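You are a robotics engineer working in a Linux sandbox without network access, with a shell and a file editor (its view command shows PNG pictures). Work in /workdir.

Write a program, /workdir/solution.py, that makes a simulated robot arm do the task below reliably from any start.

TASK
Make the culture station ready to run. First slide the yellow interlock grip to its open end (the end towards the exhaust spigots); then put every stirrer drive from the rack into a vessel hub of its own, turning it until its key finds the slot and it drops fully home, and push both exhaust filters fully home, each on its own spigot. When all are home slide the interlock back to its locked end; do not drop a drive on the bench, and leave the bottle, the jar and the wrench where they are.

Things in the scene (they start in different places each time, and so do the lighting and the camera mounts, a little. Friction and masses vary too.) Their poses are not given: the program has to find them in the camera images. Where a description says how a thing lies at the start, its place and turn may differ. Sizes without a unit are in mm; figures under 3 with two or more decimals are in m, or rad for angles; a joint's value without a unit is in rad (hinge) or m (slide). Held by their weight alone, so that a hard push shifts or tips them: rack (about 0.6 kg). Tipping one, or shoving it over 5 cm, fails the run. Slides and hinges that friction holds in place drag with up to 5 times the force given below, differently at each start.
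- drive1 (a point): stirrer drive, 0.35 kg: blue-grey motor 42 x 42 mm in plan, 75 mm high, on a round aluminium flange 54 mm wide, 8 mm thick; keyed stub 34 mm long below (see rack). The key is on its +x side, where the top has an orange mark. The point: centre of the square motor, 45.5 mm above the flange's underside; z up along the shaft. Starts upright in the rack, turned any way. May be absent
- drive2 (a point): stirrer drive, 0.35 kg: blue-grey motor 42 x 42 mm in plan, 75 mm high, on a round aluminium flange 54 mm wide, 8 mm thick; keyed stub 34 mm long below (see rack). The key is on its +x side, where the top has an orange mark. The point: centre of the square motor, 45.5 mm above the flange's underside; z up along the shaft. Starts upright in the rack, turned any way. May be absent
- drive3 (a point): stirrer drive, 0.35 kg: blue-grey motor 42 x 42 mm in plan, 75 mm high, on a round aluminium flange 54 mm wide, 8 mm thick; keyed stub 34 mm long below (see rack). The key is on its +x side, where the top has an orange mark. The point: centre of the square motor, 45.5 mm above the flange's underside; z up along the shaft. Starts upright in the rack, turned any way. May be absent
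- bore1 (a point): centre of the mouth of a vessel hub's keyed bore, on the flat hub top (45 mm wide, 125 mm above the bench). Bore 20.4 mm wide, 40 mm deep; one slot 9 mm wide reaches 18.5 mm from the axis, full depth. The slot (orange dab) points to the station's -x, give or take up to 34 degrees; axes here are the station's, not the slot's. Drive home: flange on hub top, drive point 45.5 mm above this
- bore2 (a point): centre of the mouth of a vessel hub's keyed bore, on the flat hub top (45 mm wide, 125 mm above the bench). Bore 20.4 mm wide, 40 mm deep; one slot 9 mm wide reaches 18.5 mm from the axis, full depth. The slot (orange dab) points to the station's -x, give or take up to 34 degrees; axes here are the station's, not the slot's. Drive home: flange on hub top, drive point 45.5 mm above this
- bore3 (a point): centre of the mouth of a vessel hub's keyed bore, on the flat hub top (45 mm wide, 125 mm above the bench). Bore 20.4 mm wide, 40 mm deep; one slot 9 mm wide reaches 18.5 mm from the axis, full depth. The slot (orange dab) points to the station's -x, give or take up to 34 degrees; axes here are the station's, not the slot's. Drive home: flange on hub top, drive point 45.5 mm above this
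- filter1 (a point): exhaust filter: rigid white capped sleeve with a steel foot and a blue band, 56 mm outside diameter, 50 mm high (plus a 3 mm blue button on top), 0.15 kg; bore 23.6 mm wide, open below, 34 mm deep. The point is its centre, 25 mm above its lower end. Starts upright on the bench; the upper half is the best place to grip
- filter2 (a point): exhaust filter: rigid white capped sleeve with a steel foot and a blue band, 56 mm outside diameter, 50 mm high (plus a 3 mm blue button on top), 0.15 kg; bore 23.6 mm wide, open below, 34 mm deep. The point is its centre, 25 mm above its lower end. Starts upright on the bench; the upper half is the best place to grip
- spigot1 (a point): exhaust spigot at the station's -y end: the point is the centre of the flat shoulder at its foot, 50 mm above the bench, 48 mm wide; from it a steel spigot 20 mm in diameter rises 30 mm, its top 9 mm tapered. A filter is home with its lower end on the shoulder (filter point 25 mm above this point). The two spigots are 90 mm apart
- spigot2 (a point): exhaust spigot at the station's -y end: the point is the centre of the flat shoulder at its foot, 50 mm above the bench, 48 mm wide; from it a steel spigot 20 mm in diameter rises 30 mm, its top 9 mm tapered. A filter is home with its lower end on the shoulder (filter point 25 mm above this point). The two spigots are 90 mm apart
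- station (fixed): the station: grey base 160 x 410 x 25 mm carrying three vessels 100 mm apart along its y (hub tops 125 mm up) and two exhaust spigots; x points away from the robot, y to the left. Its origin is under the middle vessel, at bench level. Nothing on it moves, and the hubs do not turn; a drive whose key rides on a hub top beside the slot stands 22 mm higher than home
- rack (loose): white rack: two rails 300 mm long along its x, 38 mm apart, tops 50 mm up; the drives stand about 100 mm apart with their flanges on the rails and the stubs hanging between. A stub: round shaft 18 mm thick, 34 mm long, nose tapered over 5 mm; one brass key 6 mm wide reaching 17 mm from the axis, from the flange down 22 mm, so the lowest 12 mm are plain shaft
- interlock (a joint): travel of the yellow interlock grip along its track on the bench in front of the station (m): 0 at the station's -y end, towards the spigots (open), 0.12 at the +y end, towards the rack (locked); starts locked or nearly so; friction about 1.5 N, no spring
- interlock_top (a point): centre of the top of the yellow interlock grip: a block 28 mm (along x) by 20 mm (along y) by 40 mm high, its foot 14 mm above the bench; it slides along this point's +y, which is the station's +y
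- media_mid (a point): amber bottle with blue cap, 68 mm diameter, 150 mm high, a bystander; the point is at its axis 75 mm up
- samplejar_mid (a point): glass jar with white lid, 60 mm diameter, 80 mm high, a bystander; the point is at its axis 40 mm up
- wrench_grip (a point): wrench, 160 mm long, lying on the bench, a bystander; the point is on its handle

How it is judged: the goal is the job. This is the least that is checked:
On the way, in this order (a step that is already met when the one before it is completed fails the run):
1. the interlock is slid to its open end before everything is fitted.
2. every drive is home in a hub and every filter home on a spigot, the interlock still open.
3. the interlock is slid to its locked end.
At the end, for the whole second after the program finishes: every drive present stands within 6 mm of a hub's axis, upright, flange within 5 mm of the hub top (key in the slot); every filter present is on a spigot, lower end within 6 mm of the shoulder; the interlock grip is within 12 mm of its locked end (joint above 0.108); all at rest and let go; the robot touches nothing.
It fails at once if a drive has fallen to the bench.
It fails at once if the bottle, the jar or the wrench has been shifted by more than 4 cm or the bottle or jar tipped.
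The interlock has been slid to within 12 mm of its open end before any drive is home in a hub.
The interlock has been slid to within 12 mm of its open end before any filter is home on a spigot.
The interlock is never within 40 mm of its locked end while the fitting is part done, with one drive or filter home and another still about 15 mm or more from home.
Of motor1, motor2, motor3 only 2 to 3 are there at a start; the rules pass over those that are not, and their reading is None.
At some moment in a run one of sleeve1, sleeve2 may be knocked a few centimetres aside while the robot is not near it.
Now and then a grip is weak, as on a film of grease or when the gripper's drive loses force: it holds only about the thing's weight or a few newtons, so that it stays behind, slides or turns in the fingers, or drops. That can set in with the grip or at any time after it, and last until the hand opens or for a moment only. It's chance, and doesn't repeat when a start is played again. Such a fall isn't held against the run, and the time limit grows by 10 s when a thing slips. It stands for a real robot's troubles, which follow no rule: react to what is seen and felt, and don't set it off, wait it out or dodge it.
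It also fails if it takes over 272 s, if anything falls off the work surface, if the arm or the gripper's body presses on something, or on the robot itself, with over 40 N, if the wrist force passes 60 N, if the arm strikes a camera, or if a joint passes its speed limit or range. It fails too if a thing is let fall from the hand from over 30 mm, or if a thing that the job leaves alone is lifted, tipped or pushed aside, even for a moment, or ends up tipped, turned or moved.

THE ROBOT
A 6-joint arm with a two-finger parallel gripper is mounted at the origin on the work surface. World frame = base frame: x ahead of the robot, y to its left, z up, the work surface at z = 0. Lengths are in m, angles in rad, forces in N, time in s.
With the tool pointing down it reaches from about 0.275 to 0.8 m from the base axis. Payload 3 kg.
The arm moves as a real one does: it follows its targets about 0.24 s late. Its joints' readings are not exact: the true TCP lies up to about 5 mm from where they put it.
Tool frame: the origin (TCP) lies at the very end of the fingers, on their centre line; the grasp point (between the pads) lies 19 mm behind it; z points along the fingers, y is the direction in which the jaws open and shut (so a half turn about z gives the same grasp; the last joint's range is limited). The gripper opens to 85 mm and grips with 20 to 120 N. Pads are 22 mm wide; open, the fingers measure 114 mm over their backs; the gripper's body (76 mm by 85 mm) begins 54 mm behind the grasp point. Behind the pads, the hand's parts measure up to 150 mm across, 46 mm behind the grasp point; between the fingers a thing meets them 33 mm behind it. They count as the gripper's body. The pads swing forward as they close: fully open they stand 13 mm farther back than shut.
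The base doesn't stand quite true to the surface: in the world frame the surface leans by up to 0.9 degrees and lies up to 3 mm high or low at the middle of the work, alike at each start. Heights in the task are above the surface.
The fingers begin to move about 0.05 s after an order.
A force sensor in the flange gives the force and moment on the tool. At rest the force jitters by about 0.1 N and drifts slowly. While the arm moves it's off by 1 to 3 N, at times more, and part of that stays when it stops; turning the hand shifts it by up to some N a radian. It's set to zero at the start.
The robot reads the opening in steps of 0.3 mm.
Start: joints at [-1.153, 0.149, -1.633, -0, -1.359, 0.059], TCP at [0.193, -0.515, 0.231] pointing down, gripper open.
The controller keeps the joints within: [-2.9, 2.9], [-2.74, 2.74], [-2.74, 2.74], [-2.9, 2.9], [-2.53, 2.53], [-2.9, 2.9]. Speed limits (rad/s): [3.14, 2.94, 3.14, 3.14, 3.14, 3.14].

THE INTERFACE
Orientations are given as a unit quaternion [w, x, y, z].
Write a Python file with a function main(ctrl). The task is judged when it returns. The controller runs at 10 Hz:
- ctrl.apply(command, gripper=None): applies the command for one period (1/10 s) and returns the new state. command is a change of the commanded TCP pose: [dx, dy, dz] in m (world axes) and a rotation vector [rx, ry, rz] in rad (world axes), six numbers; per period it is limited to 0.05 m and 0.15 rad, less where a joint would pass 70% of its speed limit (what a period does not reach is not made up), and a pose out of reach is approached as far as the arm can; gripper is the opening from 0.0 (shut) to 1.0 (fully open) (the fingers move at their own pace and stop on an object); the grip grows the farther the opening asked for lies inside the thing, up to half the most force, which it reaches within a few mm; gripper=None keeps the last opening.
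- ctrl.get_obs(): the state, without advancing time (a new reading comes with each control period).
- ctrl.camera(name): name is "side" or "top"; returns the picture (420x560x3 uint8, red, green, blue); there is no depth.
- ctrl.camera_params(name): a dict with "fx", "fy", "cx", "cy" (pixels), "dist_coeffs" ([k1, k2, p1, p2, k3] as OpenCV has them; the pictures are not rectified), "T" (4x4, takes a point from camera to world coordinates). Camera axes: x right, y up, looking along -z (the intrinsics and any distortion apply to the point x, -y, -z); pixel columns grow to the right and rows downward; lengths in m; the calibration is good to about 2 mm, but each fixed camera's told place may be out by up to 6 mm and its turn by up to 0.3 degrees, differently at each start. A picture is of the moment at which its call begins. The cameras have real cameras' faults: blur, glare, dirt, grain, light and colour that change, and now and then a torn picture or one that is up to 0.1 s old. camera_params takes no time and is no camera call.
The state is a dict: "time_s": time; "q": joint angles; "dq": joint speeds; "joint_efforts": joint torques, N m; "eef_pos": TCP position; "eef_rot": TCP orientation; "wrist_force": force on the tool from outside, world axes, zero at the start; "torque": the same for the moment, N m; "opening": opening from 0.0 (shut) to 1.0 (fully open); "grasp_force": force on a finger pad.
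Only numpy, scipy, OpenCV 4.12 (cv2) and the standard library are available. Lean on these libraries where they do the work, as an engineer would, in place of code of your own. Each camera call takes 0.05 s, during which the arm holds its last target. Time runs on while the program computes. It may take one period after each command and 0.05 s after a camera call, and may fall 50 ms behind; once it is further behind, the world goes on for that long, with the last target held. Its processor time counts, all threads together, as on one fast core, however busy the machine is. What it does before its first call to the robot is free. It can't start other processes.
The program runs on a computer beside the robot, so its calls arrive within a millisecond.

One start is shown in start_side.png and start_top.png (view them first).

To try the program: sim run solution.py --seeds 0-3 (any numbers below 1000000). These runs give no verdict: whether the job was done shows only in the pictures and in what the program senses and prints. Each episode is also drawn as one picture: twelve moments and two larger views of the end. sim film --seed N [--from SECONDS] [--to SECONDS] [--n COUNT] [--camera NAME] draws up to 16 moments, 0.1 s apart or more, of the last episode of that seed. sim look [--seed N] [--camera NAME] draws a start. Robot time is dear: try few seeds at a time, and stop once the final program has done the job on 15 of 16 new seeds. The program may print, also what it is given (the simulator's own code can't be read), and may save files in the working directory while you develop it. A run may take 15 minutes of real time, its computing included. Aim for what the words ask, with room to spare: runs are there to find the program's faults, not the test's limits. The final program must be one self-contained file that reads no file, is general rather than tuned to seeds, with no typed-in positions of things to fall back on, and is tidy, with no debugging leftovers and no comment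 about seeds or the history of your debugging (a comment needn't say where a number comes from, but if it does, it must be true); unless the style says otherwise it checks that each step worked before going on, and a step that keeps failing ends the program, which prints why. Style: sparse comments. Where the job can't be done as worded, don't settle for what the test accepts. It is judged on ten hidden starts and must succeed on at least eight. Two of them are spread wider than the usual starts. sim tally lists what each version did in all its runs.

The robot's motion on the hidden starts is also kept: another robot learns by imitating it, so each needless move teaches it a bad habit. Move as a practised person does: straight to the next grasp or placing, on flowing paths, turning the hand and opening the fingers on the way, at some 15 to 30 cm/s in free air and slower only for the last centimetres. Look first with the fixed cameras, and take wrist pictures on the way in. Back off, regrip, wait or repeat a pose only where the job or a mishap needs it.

View /workdir/start_side.png

View /workdir/start_top.png

```bash
cd /workdir; ls -la; sim --help; sim run --help; sim look --help; sim film --help; nproc; python3 -c "import cv2,scipy,numpy;print(cv2.__version__,scipy.__version__,numpy.__version__)"; python3 -c "import matplotlib"
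```

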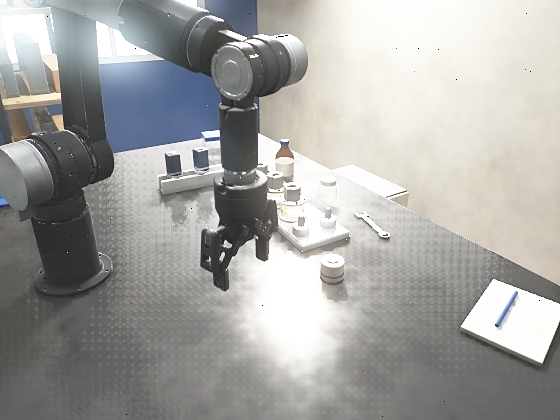

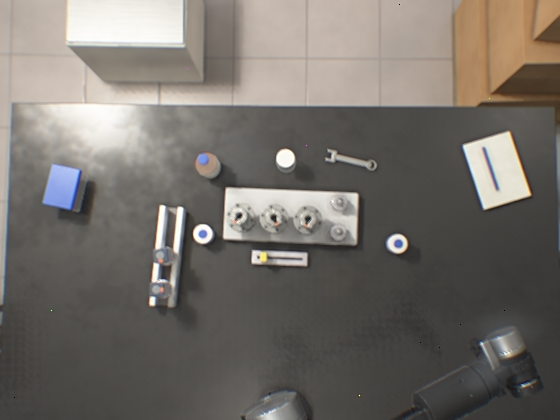

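```text
total 532
drwxr-xr-x  3 agent agent   4096 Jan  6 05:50 .
drwxr-xr-x 23 root  root    4096 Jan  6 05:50 ..
drwxr-xr-x  2 agent agent   4096 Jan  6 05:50 pics
-rw-r--r--  1 agent agent 293993 Jan  1  1970 start_side.png
-rw-r--r--  1 agent agent 237236 Jan  1  1970 start_top.png
usage: sim [-h] {run,look,film,tally} ...

positional arguments:
  {run,look,film,tally}

options:
  -h, --help            show this help message and exit
usage: sim run [-h] [--seeds SEEDS] [--film] program

positional arguments:
  program

options:
  -h, --help     show this help message and exit
  --seeds SEEDS
  --film
usage: sim look [-h] [--seed SEED] [--camera CAMERA]

options:
  -h, --help       show this help message and exit
  --seed SEED
  --camera CAMERA
usage: sim film [-h] [--seed SEED] [--from START] [--to STOP] [--n N]
                [--camera CAMERA]

options:
  -h, --help       show this help message and exit
  --seed SEED
  --from START
  --to STOP
  --n N
  --camera CAMERA
4
4.12.0 1.16.1 2.3.5
Traceback (most recent call last):
  File "<string>", line 1, in <module>
    import matplotlib
ModuleNotFoundError: No module named 'matplotlib'
```

```bash
cd /workdir; mkdir -p dev data; cat > dev/grab.py <<'E'
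import numpy as np, pickle, time, os
def main(ctrl):
    o=ctrl.get_obs(); print(o)
    P={n:ctrl.camera_params(n) for n in('top','side')}
    print(P)
    im={'top':[], 'side':[]}
    for i in range(6):
        for n in im: im[n].append(ctrl.camera(n))
    print(ctrl.get_obs()['time_s'])
    k='%08d'%int(abs(np.array(P['top']['T'])[0,3]*1e8)%1e8)
    print('key',k)
    pickle.dump((P,im),open('/workdir/data/s_%s.pkl'%k,'wb'))
E
time sim run dev/grab.py --seeds 0-3; ls data pics
```

```text
seed 0: ran (1.9 s)
  peaks (forces smoothed over 0.04 s; joint_speed as a share of its limit): {'wrist_N': 0.02, 'joint_speed': 0.0}
  printed:
    {'time_s': 0.0, 'q': array([-1.15313672e+00,  1.49595174e-01, -1.63348241e+00,  9.00059377e-05,
           -1.35949486e+00,  5.88200652e-02]), 'dq': array([ 0.00186458, -0.00062219, -0.00305981, -0.0011145 , -0.00152843,
            0.00012621]), 'joint_efforts': array([ 1.50516349e-01, -2.55707021e+01,  2.00572533e+01, -6.90865661e-01,
           -3.68783214e-02,  5.59578150e-03]), 'eef_pos': array([ 0.19306446, -0.51476639,  0.23078587]), 'eef_rot': array([-2.92448594e-04,  8.21939743e-01, -5.69574242e-01, -3.95484080e-04]), 'wrist_force': array([0., 0., 0.]), 'torque': array([-6.48217884e-05, -9.12063272e-04,  5.51716558e-04]), 'grasp_force': 0.0, 'opening': 1.0002927400468384}
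    {'top': {'fx': 579.4250000000001, 'fy': 579.4250000000001, 'cx': 294.9875, 'cy': 224.90000000000003, 'dist_coeffs': array([0.0486, 0.    , 0.    , 0.    , 0.    ]), 'T': array([[-0.00735449,  0.99533933, -0.09615373,  0.41962078],
           [-0.99989898, -0.00615029,  0.0128141 , -0.008993  ],
           [ 0.01216301,  0.09623826,  0.99528401,  1.78278309],
           [ 0.        ,  0.        ,  0.        ,  1.        ]])}, 'side': {'fx': 430.5, 'fy': 430.5, 'cx': 279.58750000000003, 'cy': 182.8125, 'dist_coeffs': array([ 0.16, -0.22,  0.  ,  0.  ,  0.  ]), 'T': array([[ 0.83511173,  0.21276673, -0.50726593, -0.07134586],
           [-0.54985252,  0.34941973, -0.75866202, -1.01310249],
           [ 0.01583068,  0.912489  ,  0.40879483,  0.62381281],
           [ 0.        ,  0.        ,  0.        ,  1.        ]])}}
    0.6
    key 41962078
seed 1: ran (1.9 s)
  peaks (forces smoothed over 0.04 s; joint_speed as a share of its limit): {'wrist_N': 0.02, 'joint_speed': 0.0}
  printed:
    {'time_s': 0.0, 'q': array([-1.15309945e+00,  1.49629331e-01, -1.63353439e+00,  5.29062810e-05,
           -1.35948433e+00,  5.89186501e-02]), 'dq': array([-2.02136220e-04,  8.34702637e-04, -2.61901028e-03,  4.96569679e-06,
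            4.22260774e-03,  2.73393938e-03]), 'joint_efforts': array([ 1.53558245e-01, -2.55890964e+01,  2.00641960e+01, -6.88782482e-01,
           -2.13774966e-02,  1.30475947e-02]), 'eef_pos': array([ 0.19306493, -0.5147455 ,  0.23074334]), 'eef_rot': array([-2.96598724e-04,  8.21924486e-01, -5.69596225e-01, -4.37223971e-04]), 'wrist_force': array([0., 0., 0.]), 'torque': array([0.01057133, 0.00704715, 0.00398339]), 'grasp_force': 0.0, 'opening': 1.0002927400468384}
    {'top': {'fx': 579.4250000000001, 'fy': 579.4250000000001, 'cx': 294.9875, 'cy': 224.90000000000003, 'dist_coeffs': array([0.0486, 0.    , 0.    , 0.    , 0.    ]), 'T': array([[-0.02010452,  0.99455144, -0.10228995,  0.40208847],
           [-0.99977235, -0.01926738,  0.00916562,  0.00181861],
           [ 0.00714483,  0.10245093,  0.9947124 ,  1.80369875],
           [ 0.        ,  0.        ,  0.        ,  1.        ]])}, 'side': {'fx': 430.5, 'fy': 430.5, 'cx': 279.58750000000003, 'cy': 182.8125, 'dist_coeffs': array([ 0.16, -0.22,  0.  ,  0.  ,  0.  ]), 'T': array([[ 0.82691826,  0.24908187, -0.50414721, -0.07179713],
           [-0.56206003,  0.33874388, -0.75454696, -0.99861028],
           [-0.01716718,  0.90730965,  0.42011246,  0.63806646],
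           [ 0.        ,  0.        ,  0.        ,  1.        ]])}}
    0.6
    key 40208846
seed 2: ran (1.9 s)
  peaks (forces smoothed over 0.04 s; joint_speed as a share of its limit): {'wrist_N': 0.02, 'joint_speed': 0.0}
  printed:
    {'time_s': 0.0, 'q': array([-1.15304928e+00,  1.49630607e-01, -1.63351042e+00,  8.65302727e-05,
           -1.35952488e+00,  5.89485518e-02]), 'dq': array([-0.00057483, -0.00103126,  0.00183363,  0.00120766,  0.00277447,
           -0.00207136]), 'joint_efforts': array([ 1.50566741e-01, -2.56014613e+01,  2.00567051e+01, -6.91145302e-01,
           -3.56054957e-02, -1.01196185e-02]), 'eef_pos': array([ 0.19309904, -0.51472868,  0.23075281]), 'eef_rot': array([-3.15262725e-04,  8.21928241e-01, -5.69590798e-01, -4.36310590e-04]), 'wrist_force': array([0., 0., 0.]), 'torque': array([-0.00016228,  0.00153578,  0.00115812]), 'grasp_force': 0.0, 'opening': 1.0002927400468384}
    {'top': {'fx': 579.4250000000001, 'fy': 579.4250000000001, 'cx': 294.9875, 'cy': 224.90000000000003, 'dist_coeffs': array([0.0486, 0.    , 0.    , 0.    , 0.    ]), 'T': array([[ 0.01455554,  0.99481117, -0.10069193,  0.41351132],
           [-0.99946054,  0.01744035,  0.02782912,  0.01883338],
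           [ 0.02944082,  0.10023255,  0.99452837,  1.80882899],
           [ 0.        ,  0.        ,  0.        ,  1.        ]])}, 'side': {'fx': 430.5, 'fy': 430.5, 'cx': 279.58750000000003, 'cy': 182.8125, 'dist_coeffs': array([ 0.16, -0.22,  0.  ,  0.  ,  0.  ]), 'T': array([[ 0.82527994,  0.23016679, -0.51569008, -0.07555091],
           [-0.5644158 ,  0.36633675, -0.73975144, -0.9944315 ],
           [ 0.01865001,  0.90156566,  0.43224015,  0.65977223],
           [ 0.        ,  0.        ,  0.        ,  1.        ]])}}
    0.6
    key 41351132
seed 3: ran (1.9 s)
  peaks (forces smoothed over 0.04 s; joint_speed as a share of its limit): {'wrist_N': 0.02, 'joint_speed': 0.0}
  printed:
    {'time_s': 0.0, 'q': array([-1.15308543e+00,  1.49623901e-01, -1.63354765e+00,  8.22946345e-05,
           -1.35943417e+00,  5.88990114e-02]), 'dq': array([-0.00106702,  0.00180111,  0.00026017,  0.00180258,  0.00037315,
           -0.00136952]), 'joint_efforts': array([ 1.38826260e-01, -2.56222355e+01,  2.00535449e+01, -6.75407921e-01,
           -2.89861083e-02, -2.02680700e-03]), 'eef_pos': array([ 0.1930847 , -0.51474851,  0.23073833]), 'eef_rot': array([-2.97856117e-04,  8.21932320e-01, -5.69584939e-01, -4.11670549e-04]), 'wrist_force': array([0., 0., 0.]), 'torque': array([-0.00832222,  0.00130349,  0.00634424]), 'grasp_force': 0.0, 'opening': 1.0002927400468384}
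    {'top': {'fx': 579.4250000000001, 'fy': 579.4250000000001, 'cx': 294.9875, 'cy': 224.90000000000003, 'dist_coeffs': array([0.0486, 0.    , 0.    , 0.    , 0.    ]), 'T': array([[ 0.02336704,  0.99659356, -0.07909013,  0.42653977],
           [-0.99969929,  0.0238817 ,  0.00556756,  0.00204668],
           [ 0.00743741,  0.07893625,  0.99685192,  1.80994693],
           [ 0.        ,  0.        ,  0.        ,  1.        ]])}, 'side': {'fx': 430.5, 'fy': 430.5, 'cx': 279.58750000000003, 'cy': 182.8125, 'dist_coeffs': array([ 0.16, -0.22,  0.  ,  0.  ,  0.  ]), 'T': array([[ 0.82629815,  0.21446141, -0.52080483, -0.09180011],
           [-0.56288438,  0.34696012, -0.75018654, -0.98924191],
           [ 0.01981245,  0.91303066,  0.40740949,  0.62421099],
           [ 0.        ,  0.        ,  0.        ,  1.        ]])}}
    0.6
    key 42653976
4 run
data:
s_40208846.pkl
s_41351132.pkl
s_41962078.pkl
s_42653976.pkl

pics:

real	0m16.929s
user	0m0.057s
sys	0m0.012s
```

```bash
cd /workdir; sed -i 's/; print(o)//; /print(P)/d' dev/grab.py; sim run dev/grab.py --seeds 4-15 | grep -E "^seed|key" | paste - - | awk '{print $2,$NF}' | tr -d : > keys; printf "0 41962078\n1 40208846\n2 41351132\n3 42653976\n" >> keys; while read s k; do mv data/s_$k.pkl data/start$s.pkl; done < keys; rm keys
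cat > dev/v.py <<'E'
import pickle,cv2,numpy as np
for g in range(2):
  T=[];S=[]
  for s in range(g*8,g*8+8):
    P,im=pickle.load(open(f'data/start{s}.pkl','rb'))
    T.append(cv2.resize(im['top'][0][110:340,100:460],None,fx=2,fy=2,interpolation=cv2.INTER_CUBIC))
  cv2.imwrite(f'pics/tops{g}.png',np.vstack([np.hstack(T[i:i+2]) for i in range(0,8,2)])[...,::-1])
P,im=pickle.load(open(f'data/start0.pkl','rb'))
cv2.imwrite('pics/z.png',cv2.resize(np.mean(im['top'],0)[140:320,135:420],None,fx=6,fy=6,interpolation=cv2.INTER_CUBIC)[...,::-1])
E
python3 dev/v.py
```

View /workdir/pics/tops0.png

View /workdir/pics/tops1.png

View /workdir/pics/z.png

```text
[ WARN:0@0.585] global loadsave.cpp:1063 imwrite_ Unsupported depth image for selected encoder is fallbacked to CV_8U.
```

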